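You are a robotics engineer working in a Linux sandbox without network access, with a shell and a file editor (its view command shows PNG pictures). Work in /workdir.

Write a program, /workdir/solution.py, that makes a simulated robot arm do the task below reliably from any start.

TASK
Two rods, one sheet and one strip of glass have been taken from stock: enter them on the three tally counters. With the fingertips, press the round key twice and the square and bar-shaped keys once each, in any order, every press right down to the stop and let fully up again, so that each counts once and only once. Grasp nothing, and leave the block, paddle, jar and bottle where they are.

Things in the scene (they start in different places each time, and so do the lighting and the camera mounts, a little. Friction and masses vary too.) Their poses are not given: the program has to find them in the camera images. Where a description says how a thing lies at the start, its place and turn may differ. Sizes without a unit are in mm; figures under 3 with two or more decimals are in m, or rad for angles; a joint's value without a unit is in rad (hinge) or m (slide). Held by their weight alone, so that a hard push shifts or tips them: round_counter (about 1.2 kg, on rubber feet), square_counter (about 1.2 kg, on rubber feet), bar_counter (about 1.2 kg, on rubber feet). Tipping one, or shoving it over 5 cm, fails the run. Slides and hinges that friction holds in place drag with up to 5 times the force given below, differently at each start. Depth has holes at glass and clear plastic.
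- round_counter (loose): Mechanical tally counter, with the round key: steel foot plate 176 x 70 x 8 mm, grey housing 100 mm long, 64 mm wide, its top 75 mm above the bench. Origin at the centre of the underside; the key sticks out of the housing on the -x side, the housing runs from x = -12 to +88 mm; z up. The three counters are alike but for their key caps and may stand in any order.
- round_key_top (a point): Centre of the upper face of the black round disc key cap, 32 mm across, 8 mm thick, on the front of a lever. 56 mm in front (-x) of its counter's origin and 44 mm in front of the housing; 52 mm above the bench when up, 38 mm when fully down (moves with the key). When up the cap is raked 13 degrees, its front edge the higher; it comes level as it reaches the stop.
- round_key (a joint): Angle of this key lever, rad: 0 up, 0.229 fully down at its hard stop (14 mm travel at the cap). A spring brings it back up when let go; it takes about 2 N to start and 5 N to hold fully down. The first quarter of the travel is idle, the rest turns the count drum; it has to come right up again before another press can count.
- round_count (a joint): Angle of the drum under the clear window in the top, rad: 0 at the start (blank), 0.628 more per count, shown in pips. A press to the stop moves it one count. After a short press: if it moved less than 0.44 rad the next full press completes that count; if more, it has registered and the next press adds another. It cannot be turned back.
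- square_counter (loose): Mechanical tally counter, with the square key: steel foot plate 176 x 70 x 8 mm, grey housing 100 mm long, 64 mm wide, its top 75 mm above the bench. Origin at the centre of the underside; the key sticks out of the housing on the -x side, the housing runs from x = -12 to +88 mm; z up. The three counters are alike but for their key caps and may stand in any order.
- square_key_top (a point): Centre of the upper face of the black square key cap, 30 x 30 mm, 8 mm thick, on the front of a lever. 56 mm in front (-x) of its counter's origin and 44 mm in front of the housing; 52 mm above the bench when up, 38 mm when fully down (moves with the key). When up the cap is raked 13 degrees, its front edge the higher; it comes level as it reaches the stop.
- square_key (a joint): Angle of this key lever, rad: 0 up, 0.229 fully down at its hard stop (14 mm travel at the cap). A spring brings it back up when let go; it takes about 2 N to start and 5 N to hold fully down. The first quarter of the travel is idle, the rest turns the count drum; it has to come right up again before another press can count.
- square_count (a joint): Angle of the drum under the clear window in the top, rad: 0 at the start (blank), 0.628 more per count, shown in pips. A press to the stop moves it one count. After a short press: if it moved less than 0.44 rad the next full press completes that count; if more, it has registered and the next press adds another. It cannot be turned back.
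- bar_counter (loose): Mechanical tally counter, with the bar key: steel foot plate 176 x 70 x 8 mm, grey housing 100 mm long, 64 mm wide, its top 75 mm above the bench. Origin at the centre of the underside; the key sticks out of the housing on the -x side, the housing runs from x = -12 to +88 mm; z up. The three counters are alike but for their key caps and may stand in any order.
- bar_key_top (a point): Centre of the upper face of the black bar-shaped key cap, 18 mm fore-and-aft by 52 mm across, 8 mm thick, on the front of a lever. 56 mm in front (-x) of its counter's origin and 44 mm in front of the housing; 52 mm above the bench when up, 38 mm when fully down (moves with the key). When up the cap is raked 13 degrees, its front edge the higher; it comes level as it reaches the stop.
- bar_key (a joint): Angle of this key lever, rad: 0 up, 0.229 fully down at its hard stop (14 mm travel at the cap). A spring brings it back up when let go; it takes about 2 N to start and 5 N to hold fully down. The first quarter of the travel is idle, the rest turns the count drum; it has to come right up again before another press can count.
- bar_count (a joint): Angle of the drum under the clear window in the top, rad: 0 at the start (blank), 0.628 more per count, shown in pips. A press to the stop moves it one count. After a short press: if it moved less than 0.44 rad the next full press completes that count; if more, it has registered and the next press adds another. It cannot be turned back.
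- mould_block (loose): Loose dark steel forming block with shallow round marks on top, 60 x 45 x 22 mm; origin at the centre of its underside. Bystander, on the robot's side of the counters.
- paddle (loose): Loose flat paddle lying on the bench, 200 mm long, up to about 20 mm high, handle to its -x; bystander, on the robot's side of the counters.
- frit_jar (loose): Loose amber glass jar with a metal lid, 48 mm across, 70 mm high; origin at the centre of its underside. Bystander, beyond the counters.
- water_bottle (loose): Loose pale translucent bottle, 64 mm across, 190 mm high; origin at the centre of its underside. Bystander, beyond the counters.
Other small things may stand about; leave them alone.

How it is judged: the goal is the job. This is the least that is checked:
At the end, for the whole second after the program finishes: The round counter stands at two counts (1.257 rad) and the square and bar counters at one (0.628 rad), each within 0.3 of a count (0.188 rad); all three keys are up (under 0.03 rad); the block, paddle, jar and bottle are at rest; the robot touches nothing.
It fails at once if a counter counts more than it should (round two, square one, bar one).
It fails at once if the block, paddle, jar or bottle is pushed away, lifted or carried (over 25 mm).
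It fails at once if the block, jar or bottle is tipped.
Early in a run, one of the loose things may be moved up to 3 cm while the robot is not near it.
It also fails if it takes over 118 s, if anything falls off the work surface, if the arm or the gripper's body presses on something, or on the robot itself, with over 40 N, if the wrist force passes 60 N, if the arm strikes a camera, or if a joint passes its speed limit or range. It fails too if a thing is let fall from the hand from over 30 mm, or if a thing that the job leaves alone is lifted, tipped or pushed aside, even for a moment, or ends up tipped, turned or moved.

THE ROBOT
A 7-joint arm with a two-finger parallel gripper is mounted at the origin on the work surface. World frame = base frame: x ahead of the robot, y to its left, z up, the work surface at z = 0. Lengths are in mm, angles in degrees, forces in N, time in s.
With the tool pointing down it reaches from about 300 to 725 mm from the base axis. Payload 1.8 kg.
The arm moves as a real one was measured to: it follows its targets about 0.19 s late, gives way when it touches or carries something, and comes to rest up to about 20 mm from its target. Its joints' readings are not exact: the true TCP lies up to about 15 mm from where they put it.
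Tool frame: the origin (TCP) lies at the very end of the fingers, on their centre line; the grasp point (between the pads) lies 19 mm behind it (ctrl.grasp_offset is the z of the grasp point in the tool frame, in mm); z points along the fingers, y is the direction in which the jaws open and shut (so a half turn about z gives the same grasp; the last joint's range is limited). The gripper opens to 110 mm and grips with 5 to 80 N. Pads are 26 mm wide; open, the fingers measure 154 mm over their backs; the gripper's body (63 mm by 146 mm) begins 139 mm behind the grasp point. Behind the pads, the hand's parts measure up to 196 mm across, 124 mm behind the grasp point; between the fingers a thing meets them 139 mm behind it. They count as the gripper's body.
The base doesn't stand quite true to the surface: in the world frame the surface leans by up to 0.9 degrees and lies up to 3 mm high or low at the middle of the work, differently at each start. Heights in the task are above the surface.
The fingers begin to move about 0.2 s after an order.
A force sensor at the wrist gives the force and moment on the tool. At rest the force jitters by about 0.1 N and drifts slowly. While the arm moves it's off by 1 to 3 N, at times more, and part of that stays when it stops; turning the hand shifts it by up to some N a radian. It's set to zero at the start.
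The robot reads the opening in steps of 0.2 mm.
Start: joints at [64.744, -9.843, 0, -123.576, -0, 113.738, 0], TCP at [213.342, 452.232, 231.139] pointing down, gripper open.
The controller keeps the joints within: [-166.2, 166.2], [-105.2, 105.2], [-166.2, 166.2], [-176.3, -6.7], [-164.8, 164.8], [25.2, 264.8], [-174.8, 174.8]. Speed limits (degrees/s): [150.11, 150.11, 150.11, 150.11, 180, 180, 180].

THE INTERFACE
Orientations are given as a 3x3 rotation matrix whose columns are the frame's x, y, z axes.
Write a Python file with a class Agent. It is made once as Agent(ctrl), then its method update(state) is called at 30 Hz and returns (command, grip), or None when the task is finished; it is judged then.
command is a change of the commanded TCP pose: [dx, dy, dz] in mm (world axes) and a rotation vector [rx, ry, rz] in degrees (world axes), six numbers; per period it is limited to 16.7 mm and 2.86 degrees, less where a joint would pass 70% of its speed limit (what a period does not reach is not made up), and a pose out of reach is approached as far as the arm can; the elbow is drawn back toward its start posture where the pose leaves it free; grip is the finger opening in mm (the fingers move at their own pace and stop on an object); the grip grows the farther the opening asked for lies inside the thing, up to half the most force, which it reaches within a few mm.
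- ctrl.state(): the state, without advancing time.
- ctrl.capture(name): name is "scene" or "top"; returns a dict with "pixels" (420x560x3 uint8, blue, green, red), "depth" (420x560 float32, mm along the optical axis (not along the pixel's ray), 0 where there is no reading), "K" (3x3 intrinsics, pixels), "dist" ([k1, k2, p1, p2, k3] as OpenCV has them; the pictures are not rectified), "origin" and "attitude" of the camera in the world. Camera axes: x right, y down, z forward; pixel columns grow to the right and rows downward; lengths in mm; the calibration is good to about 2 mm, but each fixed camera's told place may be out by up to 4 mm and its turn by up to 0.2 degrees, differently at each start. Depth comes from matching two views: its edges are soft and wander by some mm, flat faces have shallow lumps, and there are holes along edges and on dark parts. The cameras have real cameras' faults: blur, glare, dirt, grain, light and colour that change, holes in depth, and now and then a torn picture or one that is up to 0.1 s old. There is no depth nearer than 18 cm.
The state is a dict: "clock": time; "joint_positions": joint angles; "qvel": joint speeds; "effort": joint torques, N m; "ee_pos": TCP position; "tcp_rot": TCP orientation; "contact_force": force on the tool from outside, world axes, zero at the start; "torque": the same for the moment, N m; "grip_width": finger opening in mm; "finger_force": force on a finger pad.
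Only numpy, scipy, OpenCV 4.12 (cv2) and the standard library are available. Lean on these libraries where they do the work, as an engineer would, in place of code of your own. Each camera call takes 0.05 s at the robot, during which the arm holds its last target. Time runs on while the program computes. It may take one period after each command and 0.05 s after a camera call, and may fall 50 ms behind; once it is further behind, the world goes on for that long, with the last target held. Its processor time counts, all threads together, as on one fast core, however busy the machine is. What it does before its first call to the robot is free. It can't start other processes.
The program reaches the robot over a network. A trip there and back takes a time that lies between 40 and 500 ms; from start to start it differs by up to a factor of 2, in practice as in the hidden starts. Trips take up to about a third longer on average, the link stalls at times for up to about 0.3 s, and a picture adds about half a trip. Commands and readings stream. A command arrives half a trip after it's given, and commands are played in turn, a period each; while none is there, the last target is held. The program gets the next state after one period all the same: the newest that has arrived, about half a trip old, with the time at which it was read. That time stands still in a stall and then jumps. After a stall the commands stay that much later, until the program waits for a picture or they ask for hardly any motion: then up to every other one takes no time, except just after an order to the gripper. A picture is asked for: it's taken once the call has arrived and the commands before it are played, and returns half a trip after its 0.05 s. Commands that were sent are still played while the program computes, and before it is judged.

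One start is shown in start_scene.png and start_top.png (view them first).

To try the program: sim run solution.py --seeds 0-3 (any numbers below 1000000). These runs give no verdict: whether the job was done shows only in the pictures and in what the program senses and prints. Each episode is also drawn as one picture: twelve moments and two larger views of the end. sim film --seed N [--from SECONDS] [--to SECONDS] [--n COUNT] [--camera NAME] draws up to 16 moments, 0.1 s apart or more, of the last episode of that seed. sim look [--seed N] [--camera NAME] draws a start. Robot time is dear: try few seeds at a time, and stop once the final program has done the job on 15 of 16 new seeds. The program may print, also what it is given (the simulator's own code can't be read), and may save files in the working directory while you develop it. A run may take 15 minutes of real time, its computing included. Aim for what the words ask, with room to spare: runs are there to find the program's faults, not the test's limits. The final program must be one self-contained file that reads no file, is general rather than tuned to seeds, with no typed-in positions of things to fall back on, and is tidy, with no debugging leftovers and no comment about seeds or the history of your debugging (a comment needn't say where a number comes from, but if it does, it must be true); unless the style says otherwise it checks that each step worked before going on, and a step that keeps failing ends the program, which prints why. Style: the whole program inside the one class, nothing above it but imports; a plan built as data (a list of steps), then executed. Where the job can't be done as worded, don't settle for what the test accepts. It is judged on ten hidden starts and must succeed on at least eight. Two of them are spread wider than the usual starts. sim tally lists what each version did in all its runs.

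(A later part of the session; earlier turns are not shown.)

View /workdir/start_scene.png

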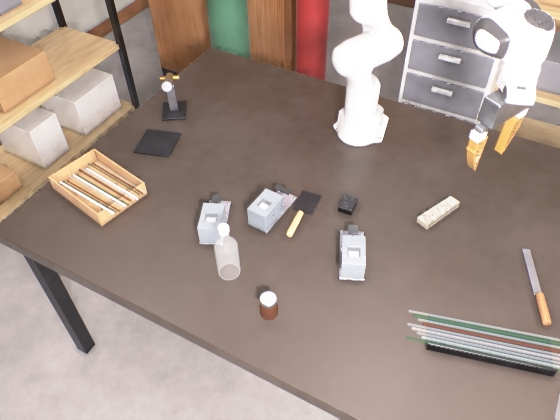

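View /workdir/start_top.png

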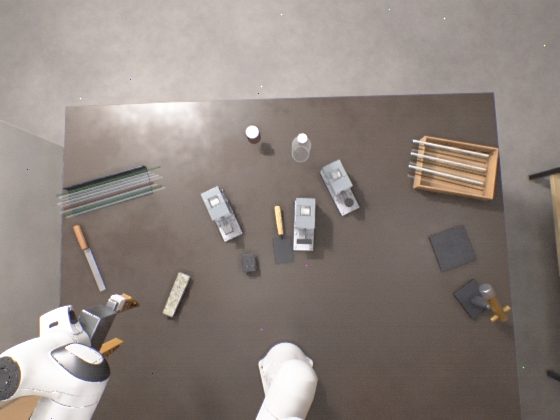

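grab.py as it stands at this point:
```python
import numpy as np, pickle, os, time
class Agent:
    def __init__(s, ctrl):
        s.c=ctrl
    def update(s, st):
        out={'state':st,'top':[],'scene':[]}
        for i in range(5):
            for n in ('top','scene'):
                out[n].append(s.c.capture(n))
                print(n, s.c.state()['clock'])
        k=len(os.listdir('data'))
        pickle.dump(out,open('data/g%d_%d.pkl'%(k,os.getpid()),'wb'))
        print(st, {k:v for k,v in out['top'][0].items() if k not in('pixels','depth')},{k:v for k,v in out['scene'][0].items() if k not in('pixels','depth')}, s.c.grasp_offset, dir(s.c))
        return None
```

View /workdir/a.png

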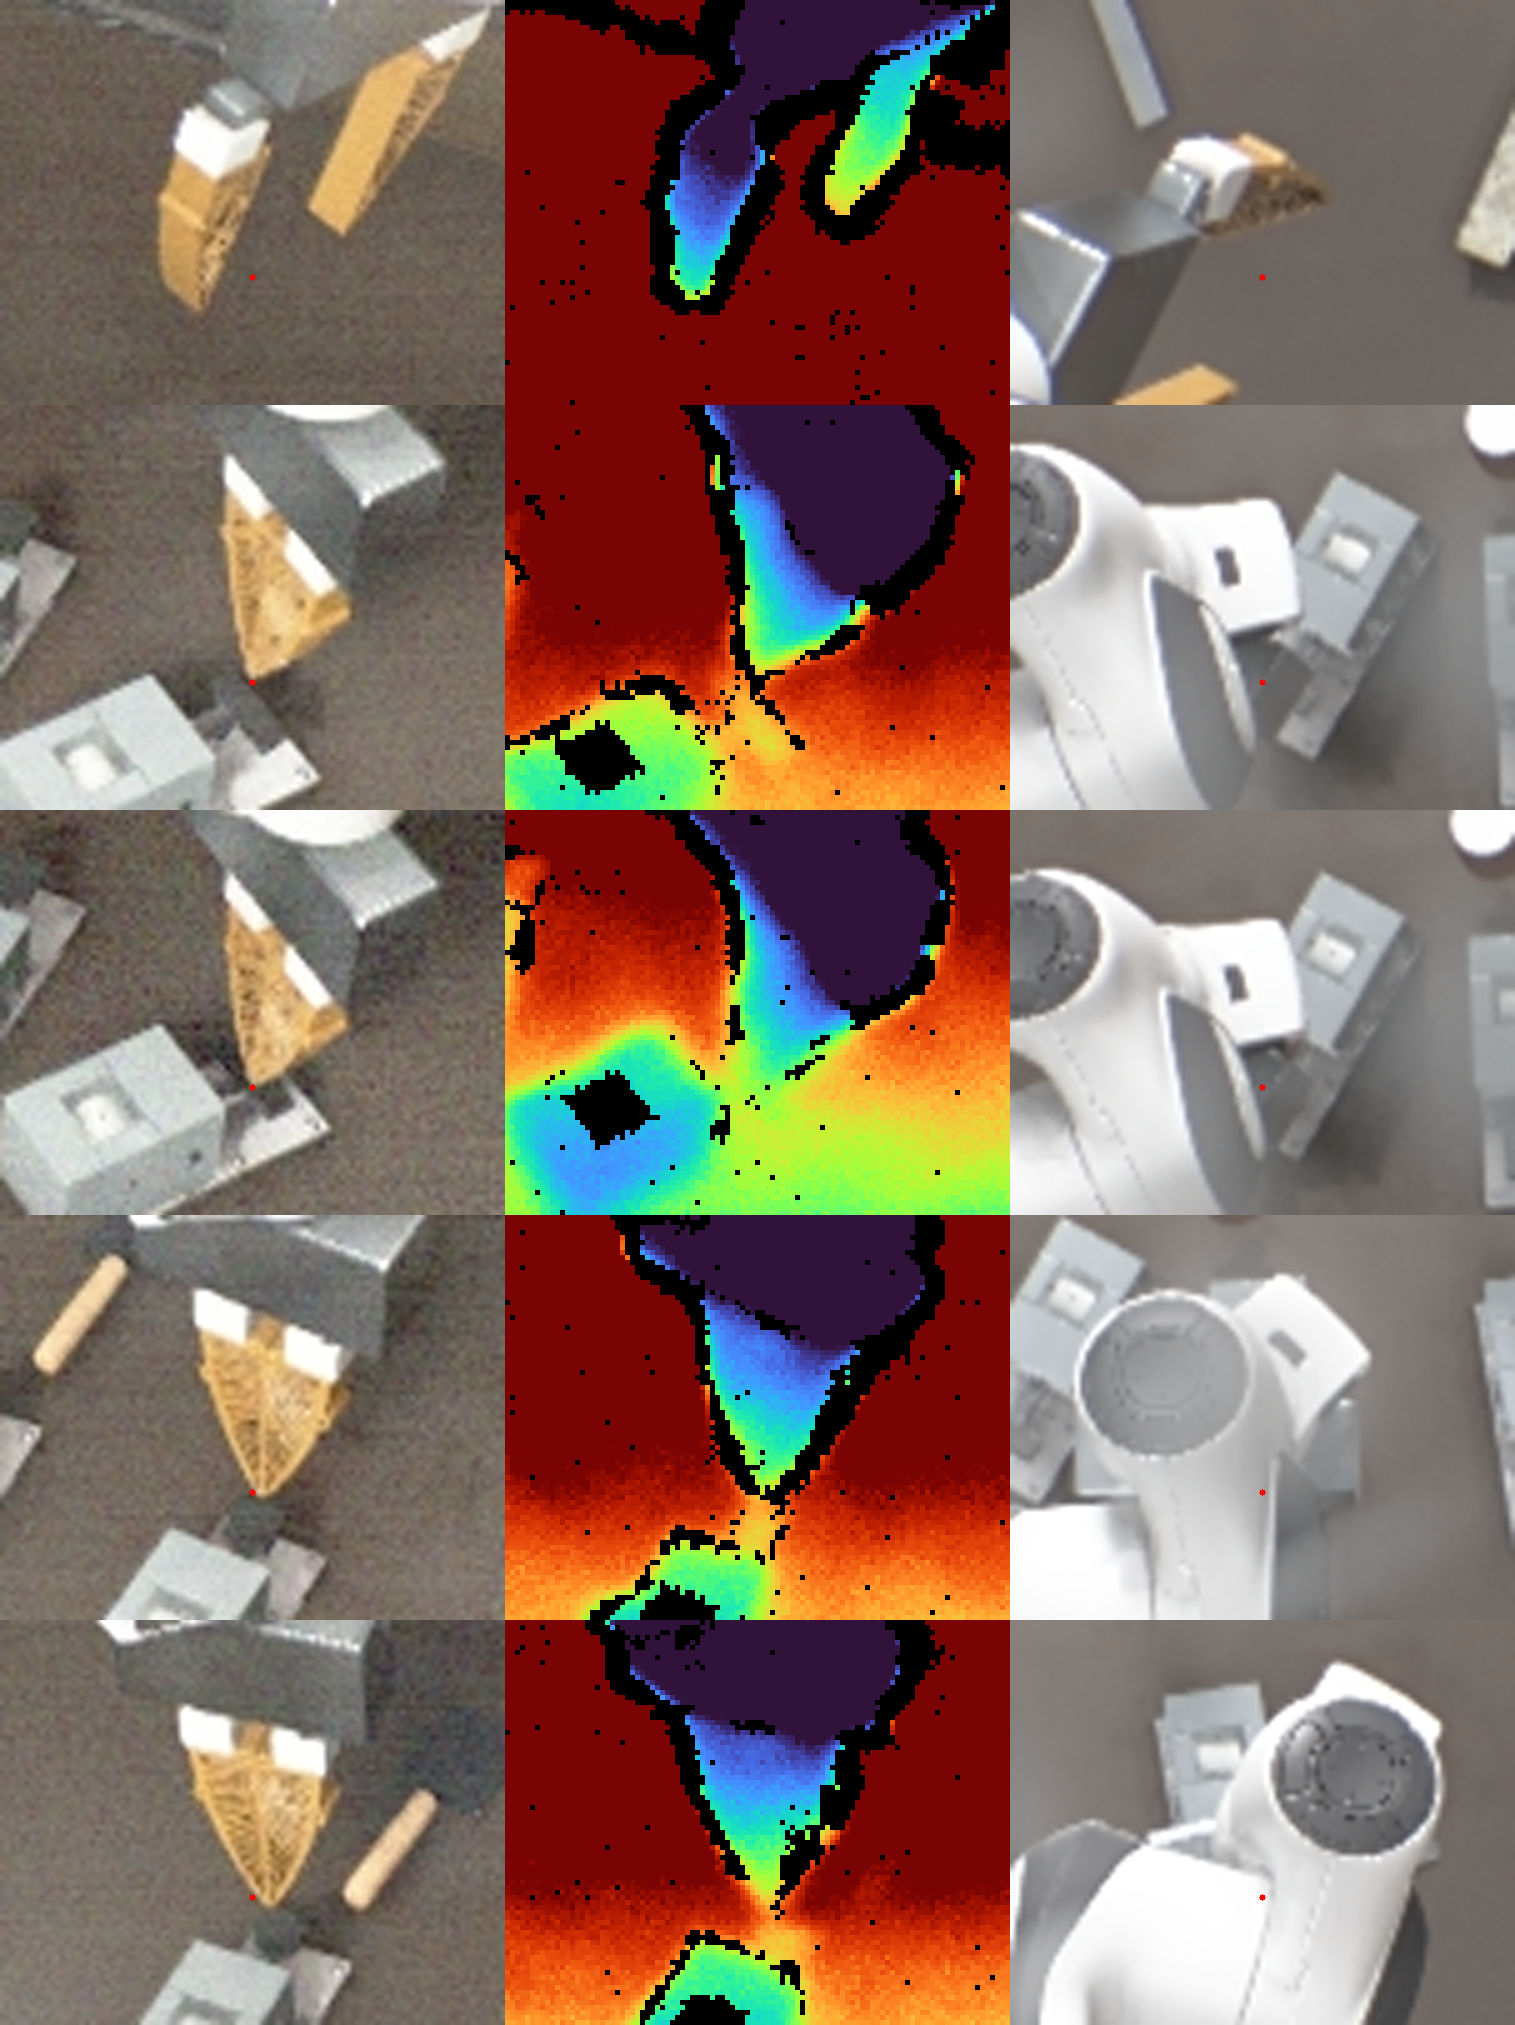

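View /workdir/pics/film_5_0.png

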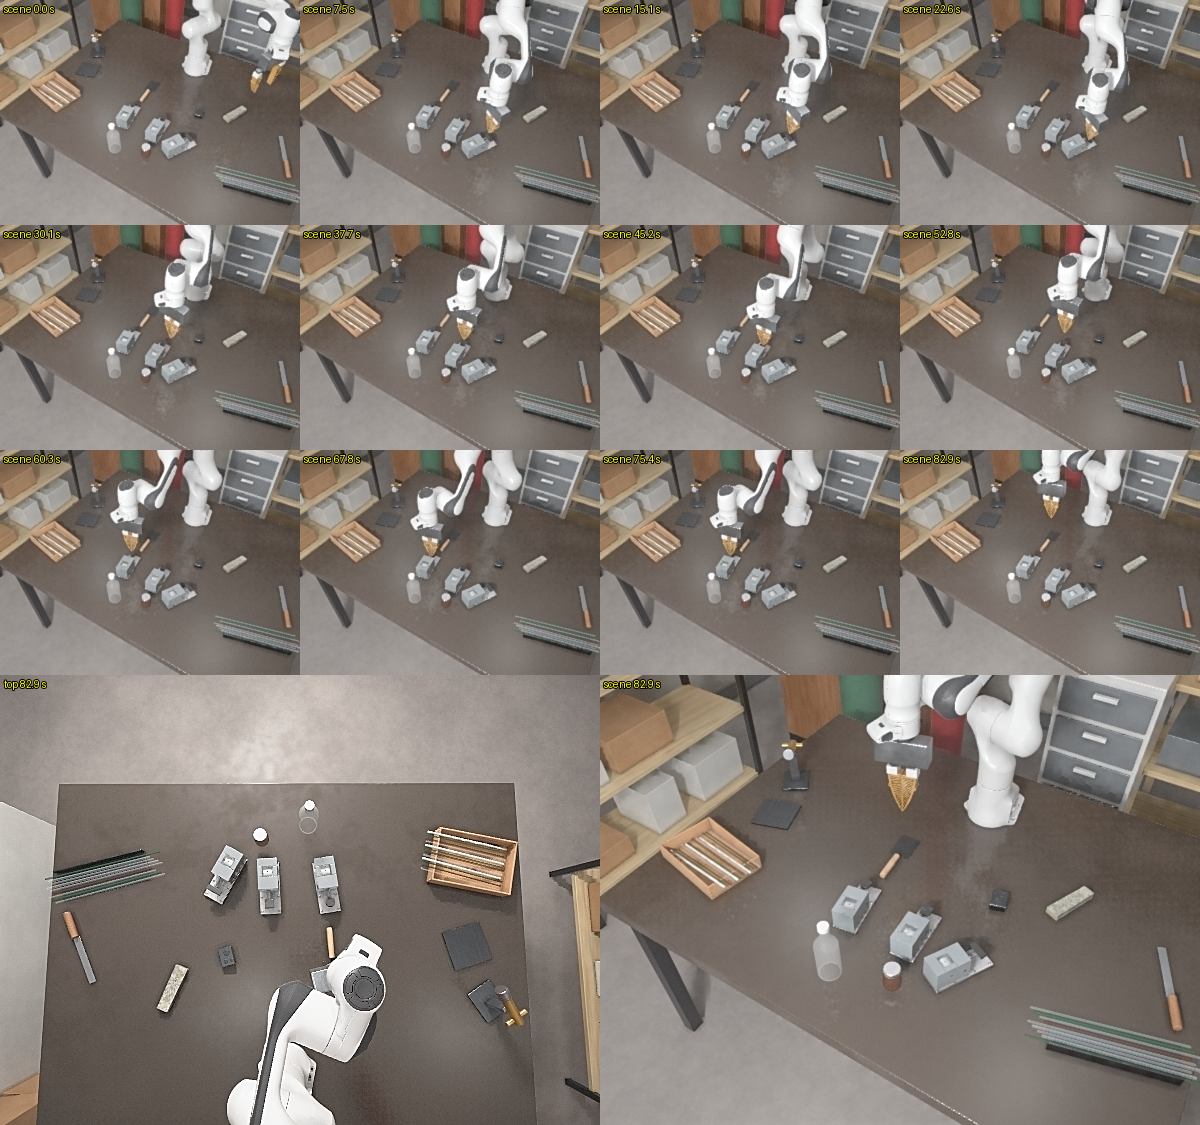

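```bash
cd /workdir; cat > v4.py <<'E'
import pickle,glob,cv2,numpy as np
def proj(c,P):
    R=c['attitude'].T
    return cv2.projectPoints(P.reshape(-1,3).astype(float),cv2.Rodrigues(R)[0],-R@c['origin'],c['K'],c['dist'])[0].reshape(P.shape[:-1]+(2,))
log,shots,keys=pickle.load(open(glob.glob('data/e1*')[0],'rb'))
row=[];row2=[]
for tag,im,st in shots:
    if not tag.startswith(('hover','end')):continue
    Z,Y=np.meshgrid(np.arange(-130,30,1/3),np.arange(60,-60,-1/3),indexing='ij')
    G=np.stack([Z*0+13,Y,Z],-1)@st['tcp_rot'].T+st['ee_pos']
    c=im['scene'][0]
    I=np.mean([x['pixels'] for x in im['scene']],0).astype(np.float32)
    uv=proj(c,G).astype(np.float32)
    J=cv2.remap(I,uv,None,cv2.INTER_CUBIC)
    J[::30,::30]=(0,0,255);J[390,:]=(255,0,0);J[:,180]=(255,0,0)
    row.append(J)
    D=cv2.remap(c['depth'],uv,None,0);d0=((G-c['origin'])@c['attitude'])[...,2]
    Zc=cv2.applyColorMap(np.clip((D-d0)*4+128,0,255).astype(np.uint8),cv2.COLORMAP_TURBO);Zc[D==0]=0
    row2.append(Zc)
cv2.imwrite('a.png',np.vstack([np.hstack(row),np.hstack(row2)]))
E
python3 v4.py
cat > grab.py <<'E'
import pickle, os
class Agent:
    def __init__(s, ctrl):
        s.c=ctrl
    def update(s, st):
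        out={'state':st,'top':[],'scene':[]}
        for i in range(4):
            for n in ('top','scene'):
                out[n].append(s.c.capture(n))
        pickle.dump(out,open('data/g9_%d.pkl'%(os.getpid()),'wb'))
        print(os.getpid())
        return None
E
sim run grab.py --seeds 4-15 | grep -v peaks
```

View /workdir/a.png

```text
seed 4: ran (6.82 s)
  printed:
    6012
seed 5: ran (5.37 s)
  printed:
    6007
seed 6: ran (5.8 s)
  printed:
    6009
seed 7: ran (5.55 s)
  printed:
    6008
seed 8: ran (5.67 s)
  printed:
    7859
seed 9: ran (7.09 s)
  printed:
    7862
seed 10: ran (6.92 s)
  printed:
    7865
seed 11: ran (6.02 s)
  printed:
    7868
seed 12: ran (5.24 s)
  printed:
    9609
seed 13: ran (6.92 s)
  printed:
    9612
seed 14: ran (7.29 s)
  printed:
    9615
seed 15: ran (7.82 s)
  printed:
    9618
12 run
[ WARN:0@0.948] global loadsave.cpp:1063 imwrite_ Unsupported depth image for selected encoder is fallbacked to CV_8U.
```

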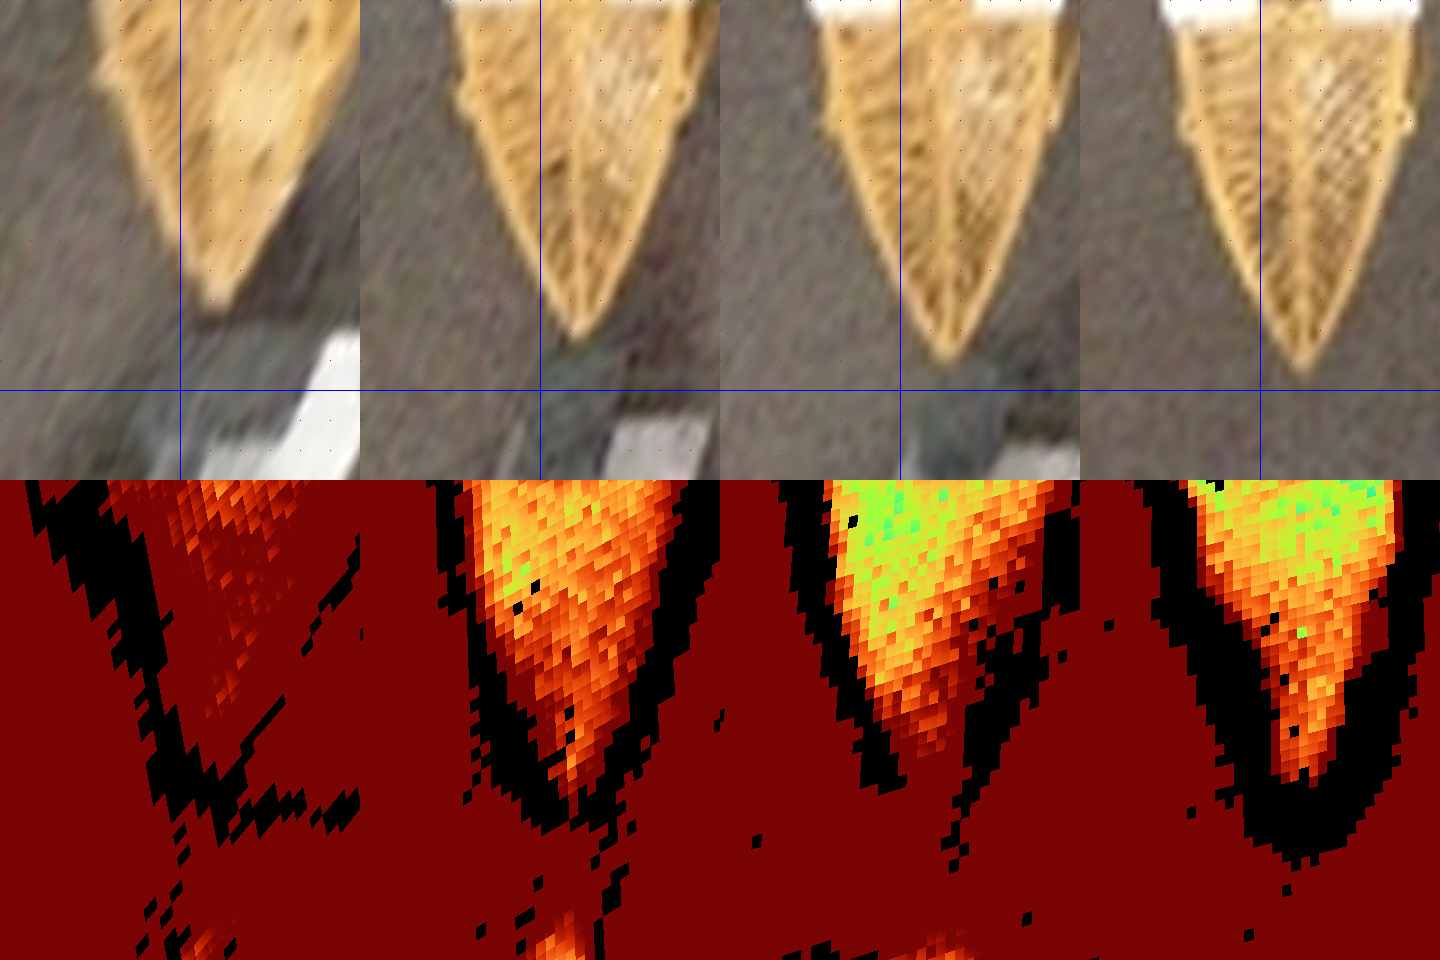

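```bash
cd /workdir; cat > per.py <<'E'
import itertools
import cv2
import numpy as np
from scipy import ndimage, optimize

class View:
    """Several pictures from one camera, merged and rectified, with the bench's plane."""
    def __init__(self, shots):
        self.K, self.origin, self.attitude = (shots[0][k] for k in ("K", "origin", "attitude"))
        rows, cols = shots[0]["depth"].shape
        maps = cv2.initUndistortRectifyMap(self.K, shots[0]["dist"], None, self.K, (cols, rows), cv2.CV_32FC1)
        stack = np.float32([s["pixels"] for s in shots])
        stack *= stack.mean(axis=(0,1,2)) / stack.mean(axis=(1, 2), keepdims=True)
        self.colour = cv2.remap(np.median(stack, axis=0), *maps, cv2.INTER_CUBIC)
        depth = np.ma.median(np.ma.masked_equal([s["depth"] for s in shots], 0), axis=0).filled(np.nan)
        depth = cv2.remap(np.float32(depth), *maps, cv2.INTER_NEAREST)
        v, u = np.mgrid[:rows, :cols]
        rays = np.dstack([u, v, np.ones_like(u)]) @ (self.attitude @ np.linalg.inv(self.K)).T
        points = self.origin + rays * depth[..., None]
        P = points[::4, ::4].reshape(-1, 3)
        P = P[(abs(P[:, 2]) < 35) & (P[:, 0] > 250) & (np.hypot(P[:, 0], P[:, 1]) < 800)&(abs(P[:,1])<450)]
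        A = np.c_[P[:, :2], np.ones(len(P))]
        fit = optimize.least_squares(lambda c: A @ c - P[:, 2], np.zeros(3), lambda c: A, loss="cauchy", f_scale=3).x
        self.rawfit=fit.copy()
        self.height = np.float32(points[..., 2] - points[..., :2] @ fit[:2] - fit[2])
        self.lean = fit[:2]; self.middle=P[:, :2].mean(0); self.bias=fit@[*self.middle,1]
        self.points=points
    def bench(self, xy):
        return (xy - self.middle) @ self.lean
    def project(self, points):
        p = (points - self.origin) @ (self.attitude @ self.K.T)
        return p[..., :2] / p[..., 2:]
    def sample(self, image, uv):
        return cv2.remap(image, np.float32(uv), None, cv2.INTER_LINEAR)
    def place(self, poses, model):
        poses = np.atleast_2d(poses)
        z = (poses[:, :1] + 1j * poses[:, 1:2]) + np.exp(1j * poses[:, 2:]) * (model[:, 0] + 1j * model[:, 1])
        xy = np.dstack([z.real, z.imag])
        return np.dstack([xy, model[:, 2] + self.bench(xy)])
E
cat > t1.py <<'E'
from per import *
import pickle,glob,time
for f in sorted(glob.glob('data/g*')):
    d=pickle.load(open(f,'rb'));t=time.time()
    V=[View(d[n]) for n in('top','scene')]
    ch=[np.abs(cv2.blur(d[n][0]['pixels'].astype(np.float32)-d[n][-1]['pixels'],(7,7))).max().round() for n in('top','scene')]
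    print(f,[(np.degrees(v.lean).round(2),round(v.bias,1),v.middle.round()) for v in V],round(time.time()-t,2),ch)
E
python3 t1.py
```

```text
data/g0_884.pkl [(array([-0.84,  0.16]), np.float64(7.8), array([486.,   3.])), (array([-0.73,  0.03]), np.float64(-4.4), array([517.,  48.]))] 0.75 [np.float32(4.0), np.float32(17.0)]
data/g1_885.pkl [(array([-0.13,  0.58]), np.float64(-0.6), array([486.,  -2.])), (array([-0.06,  0.69]), np.float64(8.8), array([513.,  43.]))] 0.71 [np.float32(2.0), np.float32(26.0)]
data/g2_889.pkl [(array([0.82, 0.18]), np.float64(8.6), array([495.,  -4.])), (array([1.04, 0.19]), np.float64(-3.8), array([521.,  44.]))] 0.65 [np.float32(6.0), np.float32(11.0)]
data/g3_888.pkl [(array([0.25, 0.63]), np.float64(-0.7), array([490.,   1.])), (array([-0.05,  0.81]), np.float64(2.2), array([513.,  47.]))] 0.59 [np.float32(16.0), np.float32(4.0)]
data/g9_6007.pkl [(array([-0.02,  0.77]), np.float64(-1.1), array([490.,   2.])), (array([-0.07,  0.72]), np.float64(-3.2), array([518.,  49.]))] 0.52 [np.float32(4.0), np.float32(19.0)]
data/g9_6008.pkl [(array([0.48, 0.61]), np.float64(2.4), array([488.,   1.])), (array([0.15, 0.64]), np.float64(4.2), array([515.,  55.]))] 0.45 [np.float32(5.0), np.float32(4.0)]
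data/g9_6009.pkl [(array([-0.68, -0.05]), np.float64(10.0), array([490.,  -5.])), (array([-0.66,  0.1 ]), np.float64(2.4), array([520.,  38.]))] 0.39 [np.float32(12.0), np.float32(9.0)]
data/g9_6012.pkl [(array([-0.56, -0.23]), np.float64(7.0), array([487.,  -4.])), (array([-0.78,  0.01]), np.float64(1.6), array([515.,  50.]))] 0.37 [np.float32(15.0), np.float32(34.0)]
data/g9_7859.pkl [(array([-0.37, -0.05]), np.float64(1.9), array([491.,   6.])), (array([-0.28, -0.23]), np.float64(-6.8), array([521.,  51.]))] 0.36 [np.float32(18.0), np.float32(4.0)]
data/g9_7862.pkl [(array([-0.56, -0.28]), np.float64(1.8), array([492.,  -2.])), (array([-0.55, -0.15]), np.float64(-7.8), array([524.,  47.]))] 0.4 [np.float32(21.0), np.float32(6.0)]
data/g9_7865.pkl [(array([-0.67,  0.43]), np.float64(0.5), array([490.,   7.])), (array([-0.49,  0.43]), np.float64(5.8), array([519.,  54.]))] 0.41 [np.float32(3.0), np.float32(5.0)]
data/g9_7868.pkl [(array([ 0.19, -0.32]), np.float64(-0.2), array([490.,  -3.])), (array([ 0.27, -0.35]), np.float64(-0.2), array([520.,  55.]))] 0.37 [np.float32(12.0), np.float32(3.0)]
data/g9_9609.pkl [(array([ 0.57, -0.29]), np.float64(3.7), array([492.,   6.])), (array([ 0.84, -0.65]), np.float64(-4.6), array([517.,  49.]))] 0.45 [np.float32(3.0), np.float32(7.0)]
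data/g9_9612.pkl [(array([-0.44,  0.22]), np.float64(-0.1), array([488.,  -2.])), (array([-0.46,  0.25]), np.float64(-0.5), array([515.,  46.]))] 0.39 [np.float32(13.0), np.float32(6.0)]
data/g9_9615.pkl [(array([ 0.34, -0.35]), np.float64(3.3), array([492.,  -2.])), (array([ 0.24, -0.08]), np.float64(-1.3), array([519.,  46.]))] 0.38 [np.float32(41.0), np.float32(62.0)]
data/g9_9618.pkl [(array([0.03, 0.74]), np.float64(-1.8), array([492.,   3.])), (array([0.2 , 0.88]), np.float64(-3.5), array([520.,  53.]))] 0.38 [np.float32(2.0), np.float32(6.0)]
```

```bash
cd /workdir; cat >> per.py <<'E'

def plan_view(view, centre, half, cell, z):
    x, y = np.meshgrid(*(np.arange(c - h, c + h, cell) for c, h in zip(centre, half)), indexing="ij")
    xy = np.dstack([x, y])
    return xy, view.project(np.dstack([xy, z + view.bench(xy)]))

def search(view, centre, half, yaws, n):
    cell = 2.5
    xy, uv = plan_view(view, centre, half, cell, 75)
    tops = np.float32(abs(view.sample(view.height, uv) - 75) < 12)
    _, uv = plan_view(view, centre, half, cell, 52)
    caps = np.float32(abs(view.sample(view.height, uv) - 45) < 15)
    x, y = np.mgrid[-42:43, -42:43] * cell
    best = np.full(tops.shape, -np.inf); turn = np.zeros(tops.shape)
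    for yaw in yaws:
        p = (x + 1j * y) * np.exp(-1j * yaw)
        box = lambda cx, a, b: (abs(p.real + 38 - cx) < a) & (abs(p.imag) < b)
        lid = box(38, 50, 32) & ~box(46, 18, 18)
        rim = box(38, 60, 42) & ~lid
        cap = box(-56, 9, 14)
        s = cv2.filter2D(tops, -1, lid / lid.sum() - rim / rim.sum(), borderType=cv2.BORDER_CONSTANT) + .25*cv2.filter2D(caps, -1, cap / cap.sum(), borderType=cv2.BORDER_CONSTANT)
        turn[s > best] = yaw; best = np.maximum(best, s)
    out = []
    for _ in range(n):
        i = np.unravel_index(best.argmax(), best.shape)
        out.append((np.r_[xy[i] - 38 * np.array([np.cos(turn[i]), np.sin(turn[i])]), turn[i]], best[i]))
        best[np.linalg.norm(xy - xy[i], axis=-1) < 60] = -np.inf
    return out

def rect(x0, x1, w, z):
    return [((x0, -w, z), (x1, -w, z)), ((x1, -w, z), (x1, w, z)), ((x1, w, z), (x0, w, z)), ((x0, w, z), (x0, -w, z))]
def pieces(lines, length=22, n=7):
    out=[]
    for a,b in np.array(lines,float):
        k=max(1,round(np.linalg.norm(b-a)/length))
        out.append(np.linspace(a,b,k*n+2)[1:-1].reshape(k,n,3))
    return np.concatenate(out)
def contrast(view, pts):
    """pts: poses x pieces x n x 3"""
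    uv = view.project(pts)
    t = uv[..., -1:, :] - uv[..., :1, :]
    nrm = t[..., ::-1] * [1, -1] / np.linalg.norm(t, axis=-1, keepdims=True)*.8
    sh = uv.shape
    d = [view.sample(view.colour, (uv + s * nrm).reshape(sh[0], -1, 2)).reshape(*sh[:-1], 3).mean(-2) for s in (1, -1)]
    return np.sqrt(np.linalg.norm(d[0] - d[1], axis=-1)).mean(-1)
def climb(score, start, reach, rounds=3, n=9):
    grid = np.array(list(itertools.product(np.linspace(-1, 1, n), repeat=len(start))))
    for i in range(rounds):
        c = start + grid * reach / 3 ** i
        s = score(c); start = c[s.argmax()]
    return start, s.max()
def refine(view, pose, top):
    lines = rect(-12, 88, 32, 75)
    if top: lines += [((-30,35,8),(-88,35,8)),((-88,35,8),(-88,-35,8)),((-88,-35,8),(-30,-35,8))]
    m = pieces(lines)
    def f(c):
        return contrast(view, view.place(c, m.reshape(-1, 3)+[-38,0,0]).reshape(len(c), *m.shape))
    u=lambda p:np.array([np.cos(p[2]),np.sin(p[2]),0])*38
    p,s=climb(f, pose+u(pose), [6, 6, .11])
    return p-u(p),s
E
cat > t2.py <<'E'
from per import *
import pickle,glob,time
res={};tiles=[]
for f in sorted(glob.glob('data/g*')):
    d=pickle.load(open(f,'rb'))
    V=[View(d[n]) for n in('top','scene')];t=time.time()
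    C=search(V[0],(550,0),(400,600),np.radians(np.arange(0,360,6)),4)
    print(f,[round(c[1],2) for c in C],round(time.time()-t,2))
    res[f]=[]
    for p,_ in sorted(C[:3],key=lambda c:-c[0][1]):
        q,s=refine(V[0],p,1)
        (p2,s2),=search(V[1],q[:2]+38*np.array([np.cos(q[2]),np.sin(q[2])]),(110,110),q[2]+np.radians(np.arange(-21,22,3)),1)
        q2,s3=refine(V[1],p2,0)
        k=lambda p:np.r_[p[:2]-56*np.array([np.cos(p[2]),np.sin(p[2])]),np.degrees(p[2])]
        print('  ',k(q).round(1),round(s,1),'coarse',(k(p)-k(q)).round(1),'| scene',round(s2,2),round(s3,1),(k(p2)-k(q)).round(1),(k(q2)-k(q)).round(1))
        res[f].append((q,q2))
        for v,pp in zip(V,(q,q2)):
            X,Y=np.meshgrid(np.arange(-20,-92,-.5),np.arange(36,-36,-.5),indexing='ij')
            M=np.stack([X,Y,52-(X+56)*.23],-1)
            uv=v.project(v.place(pp,M.reshape(-1,3))).reshape(144,144,2)
            I=cv2.remap(v.colour,np.float32(uv),None,cv2.INTER_CUBIC);c=np.median(I[65:80,60:84],axis=(0,1))
            I=np.clip((I-c)*2.5+80,0,255);I[71:73,71:73]=(0,0,255)
            tiles.append(I)
pickle.dump(res,open('res.pkl','wb'))
cv2.imwrite('a.png',np.uint8(np.vstack([np.hstack(tiles[i:i+12]) for i in range(0,len(tiles),12)])))
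E
python3 t2.py
```

View /workdir/a.png

```text
data/g0_884.pkl [np.float64(1.05), np.float64(1.02), np.float64(1.02), np.float64(0.41)] 2.22
   [513.  215.5   0. ] 10.5 coarse [-2.  2.  0.] | scene 0.86 9.9 [10.1 -7.4  3. ] [ 7.2 -3.4  0. ]
   [ 603.9 -120.9    9.7] 11.6 coarse [-0.8 -1.2  2.3] | scene 0.87 12.3 [7.5 0.  0. ] [ 7.  -3.8  0.7]
   [ 564.3 -273.8   16.8] 11.4 coarse [-1.2 -0.3  1.2] | scene 0.79 11.9 [13.3 -4.3  6. ] [ 7.3 -3.2  0.6]
data/g1_885.pkl [np.float64(1.03), np.float64(1.0), np.float64(0.99), np.float64(0.41)] 2.14
   [571.9 236.7 331.2] 11.0 coarse [-0.8 -2.2 -1.2] | scene 0.93 10.2 [-10.   0.   0.] [-13.9  -2.7  -0.2]
   [526.3  57.1   2.8] 7.9 coarse [-2.8  0.4 -2.8] | scene 0.89 10.3 [-10.   -2.5   0. ] [-14.2  -3.5   0.2]
   [ 529.6 -140.1    7.9] 10.0 coarse [-3.   2.8 -1.9] | scene 0.86 10.6 [-10.   0.   0.] [-14.6  -4.6   0.9]
data/g2_889.pkl [np.float64(0.99), np.float64(0.97), np.float64(0.93), np.float64(0.41)] 2.18
   [436.9 281.8  17.9] 10.7 coarse [  4.8 -12.6   6.1] | scene 0.88 8.5 [ 4.1 -2.1  3. ] [ 3.2  2.8 -0.9]
   [527.9  60.5   7.2] 10.9 coarse [-1.4  2.2 -1.2] | scene 0.89 10.4 [7.5 5.  0. ] [4.3 2.3 0.5]
   [ 480.1 -228.7   -2.8] 10.9 coarse [-4.1 -1.3  2.8] | scene 0.86 10.3 [5. 5. 0.] [4.  2.9 0.4]
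data/g3_888.pkl [np.float64(1.01), np.float64(0.97), np.float64(0.95), np.float64(0.41)] 2.07
   [483.8 265.  348.9] 10.2 coarse [-0.7 -2.9 -0.9] | scene 0.93 10.8 [2.5 7.5 0. ] [-1.8  4.3  0.4]
   [567.4 112.9 349.1] 10.5 coarse [-1.8  1.7 -1.1] | scene 0.91 10.9 [0.  7.5 0. ] [-2.4  5.3 -0.2]
   [ 554.9 -278.7  345.3] 10.1 coarse [ 0.7  7.7 -3.3] | scene 0.91 10.2 [ 0.  17.5  0. ] [-3.4  9.1 -0.2]
data/g9_6007.pkl [np.float64(0.96), np.float64(0.93), np.float64(0.89), np.float64(0.4)] 1.92
   [491.4 262.8 353.8] 10.3 coarse [ 0.1 -3.   0.2] | scene 0.96 9.5 [-0.5 -9.8  6. ] [-0.6 -5.2  1.6]
   [561.6 -49.7   6.7] 10.5 coarse [-3.1  9.7 -6.7] | scene 0.88 9.9 [5. 0. 0.] [ 1.1 -5.5  1.2]
   [ 483.5 -197.9  338.6] 10.6 coarse [ 0.7  6.1 -2.6] | scene 0.93 10.7 [ 2.5 -2.5  0. ] [ 1.2 -5.8  1.1]
data/g9_6008.pkl [np.float64(0.97), np.float64(0.95), np.float64(0.91), np.float64(0.39)] 2.11
   [502.9 191.3  -2.8] 10.5 coarse [-1.9 -6.3  2.8] | scene 0.89 10.2 [-2.6  0.1  3. ] [-3.3  1.7  0.2]
   [561.1 -67.1   5.5] 10.4 coarse [-2.1 -2.7  0.5] | scene 0.92 10.0 [0. 5. 0.] [-4.4  0.7 -0.4]
   [ 469.7 -329.1   -2.1] 10.5 coarse [-1.2 -0.9  2.1] | scene 0.84 9.4 [0.  7.5 0. ] [-4.8  1.2  0.2]
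data/g9_6009.pkl [np.float64(1.01), np.float64(0.96), np.float64(0.96), np.float64(0.41)] 1.82
   [473.  351.6 357. ] 11.1 coarse [-1.4  0.7 -3. ] | scene 0.99 8.4 [5. 0. 0.] [ 3.3 -1.5  0.2]
   [526.7 100.6   3.7] 10.3 coarse [-0.7  4.4 -3.7] | scene 0.88 9.7 [10.   2.5  0. ] [ 3.8 -0.8 -0.4]
   [ 436.9 -370.3   -1.9] 9.6 coarse [-0.9  0.3  1.9] | scene 0.82 8.4 [7.5 2.5 0. ] [ 3.7  0.7 -0.5]
data/g9_6012.pkl [np.float64(1.01), np.float64(0.99), np.float64(0.96), np.float64(0.38)] 2.03
   [563.1 215.3 346.6] 11.2 coarse [-2.5 -3.2  1.4] | scene 0.96 10.5 [0. 0. 0.] [-3.3  0.2  0. ]
   [503.2 -53.7   4.8] 10.9 coarse [-1.6 -3.7  1.2] | scene 0.86 11.4 [0.  2.5 0. ] [-3.  -1.4 -0.2]
   [ 567.7 -185.2  355.2] 10.2 coarse [-1.1  2.5 -1.2] | scene 0.94 10.5 [-0.3  0.1  3. ] [-1.7 -1.5  0. ]
data/g9_7859.pkl [np.float64(1.02), np.float64(1.01), np.float64(0.97), np.float64(0.4)] 2.01
   [411.1 394.9  35.1] 9.1 coarse [ 0.3 -2.7  0.9] | scene 1.0 9.5 [5. 0. 0.] [ 4.7  0.6 -0.2]
   [563.9  59.8 347.1] 9.5 coarse [-0.8 -2.7  0.9] | scene 0.95 10.0 [7.5 2.5 0. ] [ 5.2  1.3 -0.2]
   [ 474.3 -314.9  347.6] 8.5 coarse [-1.3  1.9  0.4] | scene 0.87 9.4 [7.5 5.  0. ] [5.3 2.  0. ]
data/g9_7862.pkl [np.float64(1.12), np.float64(1.02), np.float64(0.99), np.float64(0.41)] 2.01
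   [487.4 315.2  -1.2] 10.3 coarse [-1.4 -5.2  1.2] | scene 0.84 7.7 [0.  2.5 0. ] [-3.2  2.9  0.2]
   [488.3  -5.   19.6] 11.4 coarse [-0.2  0.9 -1.6] | scene 0.8 10.6 [0. 5. 0.] [-2.9  2.7  0.5]
   [ 392.7 -163.8    0.9] 10.4 coarse [ 0.8  3.8 -0.9] | scene 0.83 11.3 [0.  7.5 0. ] [-2.1  3.2  0.7]
data/g9_7865.pkl [np.float64(1.0), np.float64(0.95), np.float64(0.9), np.float64(0.4)] 2.14
   [544.6 264.   12.2] 10.9 coarse [-1.6 -3.6 -0.2] | scene 0.81 9.1 [ 4.1  9.8 -3. ] [2.9 2.2 1.2]
   [592.3 -70.5 354.5] 10.8 coarse [-0.7  0.4 -0.5] | scene 0.99 10.1 [4.7 5.1 3. ] [ 2.9  3.9 -0.2]
   [ 432.4 -318.3  320.8] 10.1 coarse [-3.5 -1.4  3.2] | scene 0.69 8.0 [4.2 7.1 6. ] [3.6 5.4 0.7]
data/g9_7868.pkl [np.float64(0.99), np.float64(0.96), np.float64(0.88), np.float64(0.4)] 2.21
   [402.7 332.8 335.6] 8.9 coarse [-1.1 -2.   0.4] | scene 0.96 9.9 [7.5 2.5 0. ] [ 5.4 -0.  -0.5]
   [5.865e+02 4.000e-01 3.325e+02] 8.7 coarse [-4.8 -4.7  3.5] | scene 0.97 10.7 [ 9.9  4.3 -3. ] [ 5.2 -0.6  0.2]
   [ 496.6 -273.5  338.1] 8.7 coarse [-3.5 -2.4  3.9] | scene 0.87 9.7 [8.3 5.4 3. ] [5.7 0.5 0.5]
data/g9_9609.pkl [np.float64(0.99), np.float64(0.98), np.float64(0.96), np.float64(0.4)] 2.21
   [401.8 397.5  14.5] 10.6 coarse [ 1.3 -6.5  3.5] | scene 0.89 8.4 [ 6.4 -4.7  3. ] [ 3.   0.1 -0.5]
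   [ 572.8 -134.9  354.5] 11.2 coarse [-1.2  2.2 -0.5] | scene 0.69 10.8 [4.7 2.6 3. ] [ 4.2 -0.6  1.1]
   [ 521.9 -302.8  351.9] 11.9 coarse [-0.4  0.1  2.1] | scene 0.76 11.5 [11.9  2.6  3. ] [5.4 0.1 0.5]
data/g9_9612.pkl [np.float64(1.05), np.float64(1.0), np.float64(0.95), np.float64(0.44)] 2.09
   [578.9 304.2 348. ] 9.9 coarse [-0.8 -2.2  0. ] | scene 0.96 10.2 [2.5 0.  0. ] [-2.1 -1.9  0.2]
   [556.9  42.  316.2] 10.0 coarse [-4.3 -1.6  1.8] | scene 1.0 11.3 [0.  2.5 0. ] [-1.8 -2.  -0.2]
   [ 549.2 -253.     8.7] 10.7 coarse [-1.2 -1.5  3.3] | scene 0.91 11.8 [2.5 2.5 0. ] [-3.2 -1.2  0.4]
data/g9_9615.pkl [np.float64(0.96), np.float64(0.96), np.float64(0.92), np.float64(0.39)] 2.2
   [474.5 336.9  -0.5] 10.9 coarse [-3.5 -1.9  0.5] | scene 0.85 10.2 [7.5 0.  0. ] [ 5.2  0.7 -0.4]
   [600.9 -93.4  22.4] 11.2 coarse [ 0.7 -2.4  1.6] | scene 0.95 10.8 [7.5 5.  0. ] [ 3.7 -0.1  0.5]
   [ 421.4 -214.1   24.4] 10.8 coarse [-2.2  0.9 -0.4] | scene 0.92 10.6 [2.5 2.5 0. ] [4.5 1.7 0. ]
data/g9_9618.pkl [np.float64(0.96), np.float64(0.95), np.float64(0.86), np.float64(0.4)] 2.29
   [499.9 269.4 316.6] 11.0 coarse [-2.2 -4.   1.4] | scene 0.95 9.7 [10.   2.5  0. ] [4.8 1.5 0.2]
   [493.3 -49.    8.8] 10.5 coarse [-0.2 -5.6  3.2] | scene 0.83 10.2 [5.  2.5 0. ] [3.2 1.3 0. ]
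   [ 483.4 -328.7   -5.1] 11.0 coarse [-2.4 -1.3  5.1] | scene 0.82 10.7 [9.7 5.1 3. ] [2.1 2.3 0.5]
```

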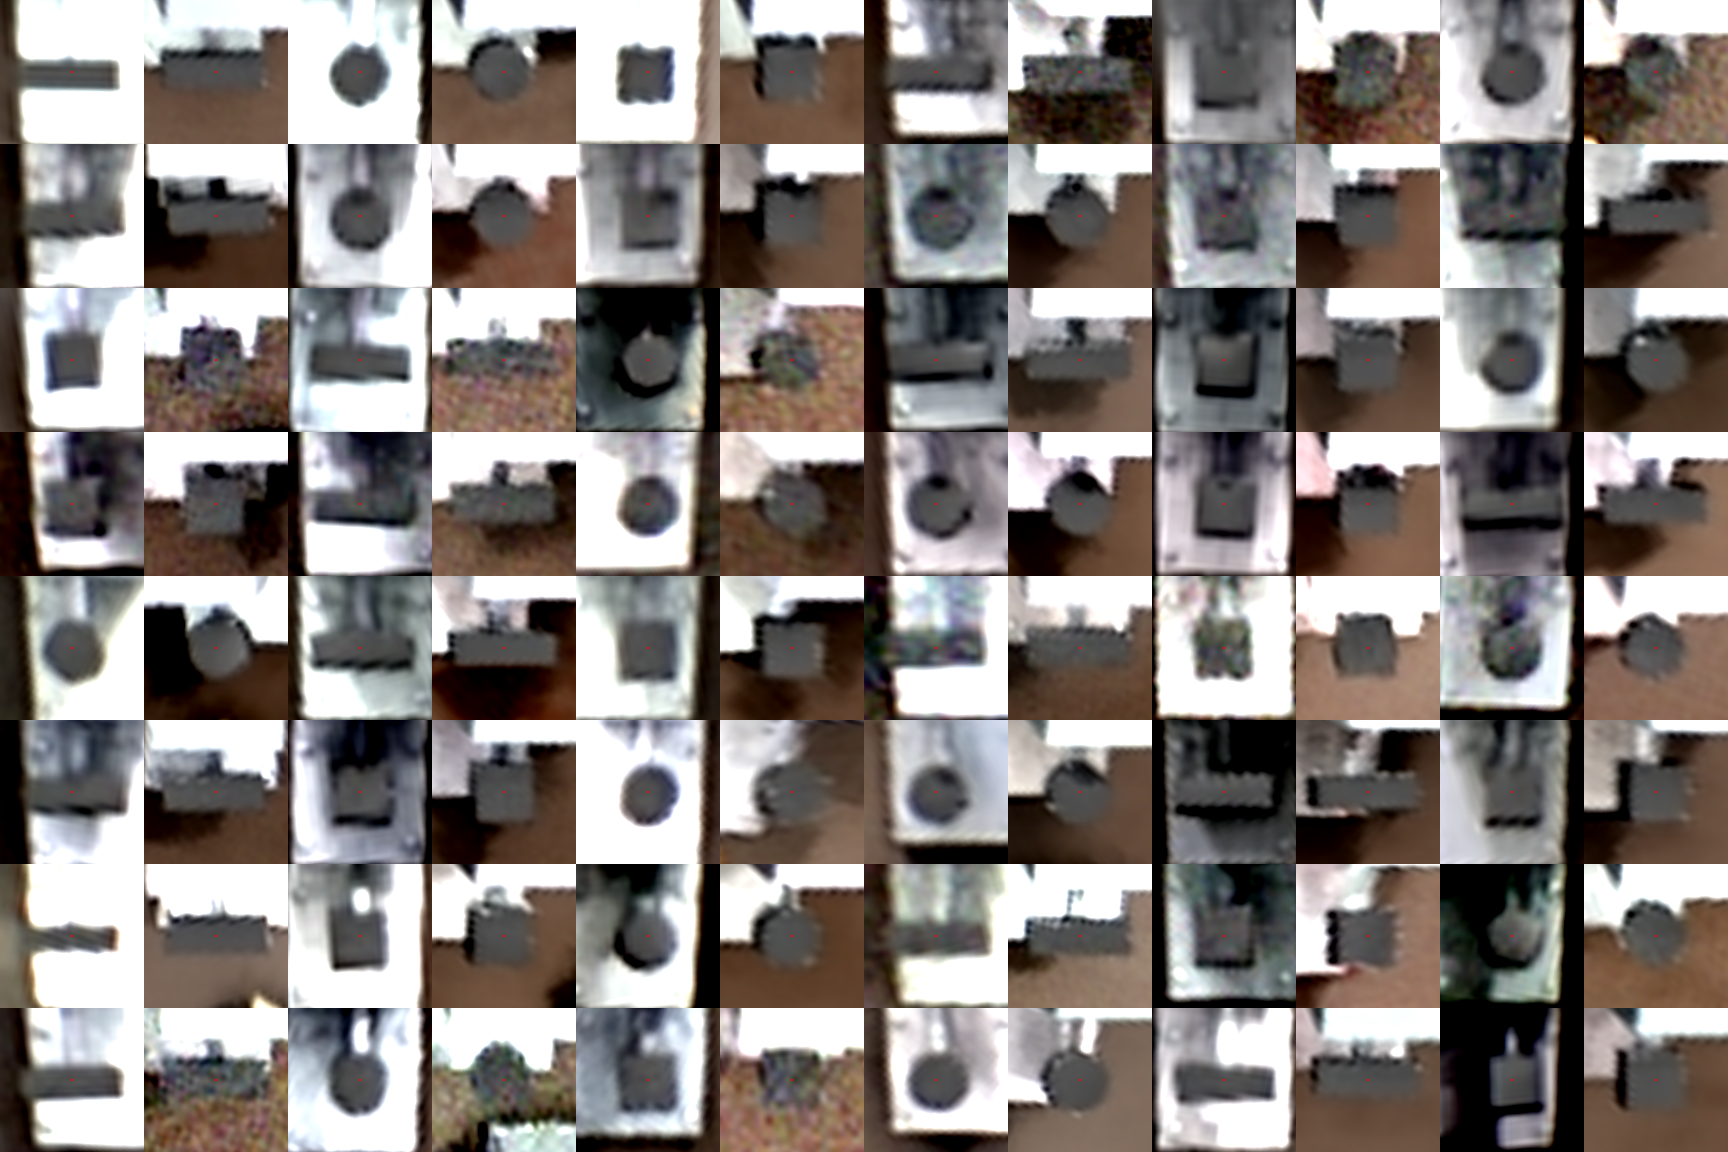

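```bash
cd /workdir; cat > t3.py <<'E'
from per import *
import pickle,glob,time
res=pickle.load(open('res.pkl','rb'))
GT='BRS BSR BRS RSB SBR BSR SBR RSB RBS BSR BSR RBS BSR BSR BRS RBS'.split()
def outline(shape):
    if shape=='R':
        n=np.exp(1j*np.linspace(0,2*np.pi,48,endpoint=False));return 16*n,n
    a,b={'S':(15,15),'B':(9,26)}[shape]
    p,n=[],[]
    for d,h,w in((1,a,b),(1j,b,a),(-1,a,b),(-1j,b,a)):
        t=np.arange(-w+2,w-1.9,2);p.append(d*(h+1j*t));n.append(np.full(len(t),d,complex))
    return np.concatenate(p),np.concatenate(n)
def scores(v,pose,sig,eps,mode):
    X,Y=np.mgrid[-40:41,-40:41]
    M=np.stack([X-56,Y,52-X*.23],-1)
    uv=v.project(v.place(pose,M.reshape(-1,3))).reshape(81,81,2)
    I=cv2.remap(v.colour,np.float32(uv),None,cv2.INTER_CUBIC)
    gx,gy=[ndimage.gaussian_filter(I,(sig,sig,0),order=o) for o in((1,0,0),(0,1,0))]
    g=gx+1j*gy
    e=(abs(g)**2).sum(-1);T=(g**2).sum(-1)
    T=T/(e+eps**2) if mode==0 else T/(e+eps**2)**.75
    out=[]
    sh=(np.mgrid[-3:3.1,-3:3.1]*[[[1]],[[1j]]]).sum(0).reshape(-1,1)
    for s in 'RSB':
        p,n=outline(s);k=~((p.real>0)&(abs(p.imag)<7));p,n=p[k],n[k]
        q=p+sh+40+40j
        t=ndimage.map_coordinates(T,[q.real,q.imag],order=1)
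        out.append((t*n.conj()**2).real.mean(1).max())
    return out
D={}
for nfr in (4,2):
  D={f:[View(d[n][:nfr]) for n in('top','scene')] for f in res for d in [pickle.load(open(f,'rb'))]}
  for sig,eps,mode in[(1,2,0),(1.5,1,0),(1.5,2,0),(1.5,4,0),(2,1,0),(2,2,0),(1.5,2,1)]:
    marg=[];single=[]
    for (f,V),gt in zip(D.items(),GT):
        S=np.array([[scores(V[c],res[f][i][c],sig,eps,mode) for i in range(3)] for c in(0,1)])
        tr=['RSB'.index(x) for x in gt]
        m=[]
        for A in(S[0],S[1],S.sum(0)):
            m.append(A[range(3),tr].sum()-max(A[range(3),p].sum() for p in itertools.permutations(range(3)) if list(p)!=tr))
        marg.append(m);A=S.sum(0);single+=[A[i,tr[i]]-np.delete(A[i],tr[i]).max() for i in range(3)]
    marg=np.array(marg);print(nfr,sig,eps,mode,'min',marg.min(0).round(2),'mean',marg.mean(0).round(2),'sd',marg.std(0).round(2),'single',np.sort(single)[:3].round(2))
E
python3 t3.py
```

```text
4 1 2 0 min [ 0.34 -0.04  0.53] mean [0.54 0.36 0.9 ] sd [0.1  0.15 0.19] single [0.21 0.21 0.22]
4 1.5 1 0 min [ 0.34 -0.03  0.54] mean [0.53 0.37 0.9 ] sd [0.1  0.16 0.2 ] single [0.1  0.12 0.15]
4 1.5 2 0 min [ 0.34 -0.03  0.54] mean [0.54 0.34 0.87] sd [0.1  0.15 0.19] single [0.13 0.14 0.16]
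4 1.5 4 0 min [ 0.34 -0.03  0.5 ] mean [0.53 0.29 0.82] sd [0.1  0.14 0.17] single [0.15 0.16 0.16]
4 2 1 0 min [ 0.35 -0.09  0.48] mean [0.52 0.32 0.84] sd [0.11 0.16 0.2 ] single [-0.01  0.02  0.08]
4 2 2 0 min [ 0.33 -0.08  0.51] mean [0.52 0.3  0.81] sd [0.11 0.15 0.19] single [0.02 0.04 0.1 ]
4 1.5 2 1 min [ 1.8  -0.34  1.83] mean [2.56 1.31 3.87] sd [0.58 0.65 0.84] single [0.55 0.7  0.82]
2 1 2 0 min [0.3  0.01 0.59] mean [0.54 0.36 0.9 ] sd [0.1  0.15 0.19] single [0.22 0.22 0.23]
2 1.5 1 0 min [0.32 0.14 0.6 ] mean [0.54 0.38 0.91] sd [0.1  0.13 0.19] single [0.1  0.14 0.15]
2 1.5 2 0 min [0.32 0.08 0.6 ] mean [0.54 0.35 0.88] sd [0.1  0.13 0.18] single [0.13 0.15 0.15]
2 1.5 4 0 min [ 0.31 -0.01  0.54] mean [0.53 0.29 0.82] sd [0.1  0.13 0.16] single [0.14 0.15 0.16]
2 2 1 0 min [0.33 0.13 0.56] mean [0.52 0.34 0.86] sd [0.11 0.12 0.18] single [-0.    0.03  0.04]
2 2 2 0 min [0.32 0.09 0.57] mean [0.52 0.31 0.83] sd [0.12 0.12 0.17] single [0.02 0.04 0.04]
2 1.5 2 1 min [1.78 0.11 2.31] mean [2.55 1.35 3.91] sd [0.59 0.56 0.74] single [0.68 0.69 0.84]
```

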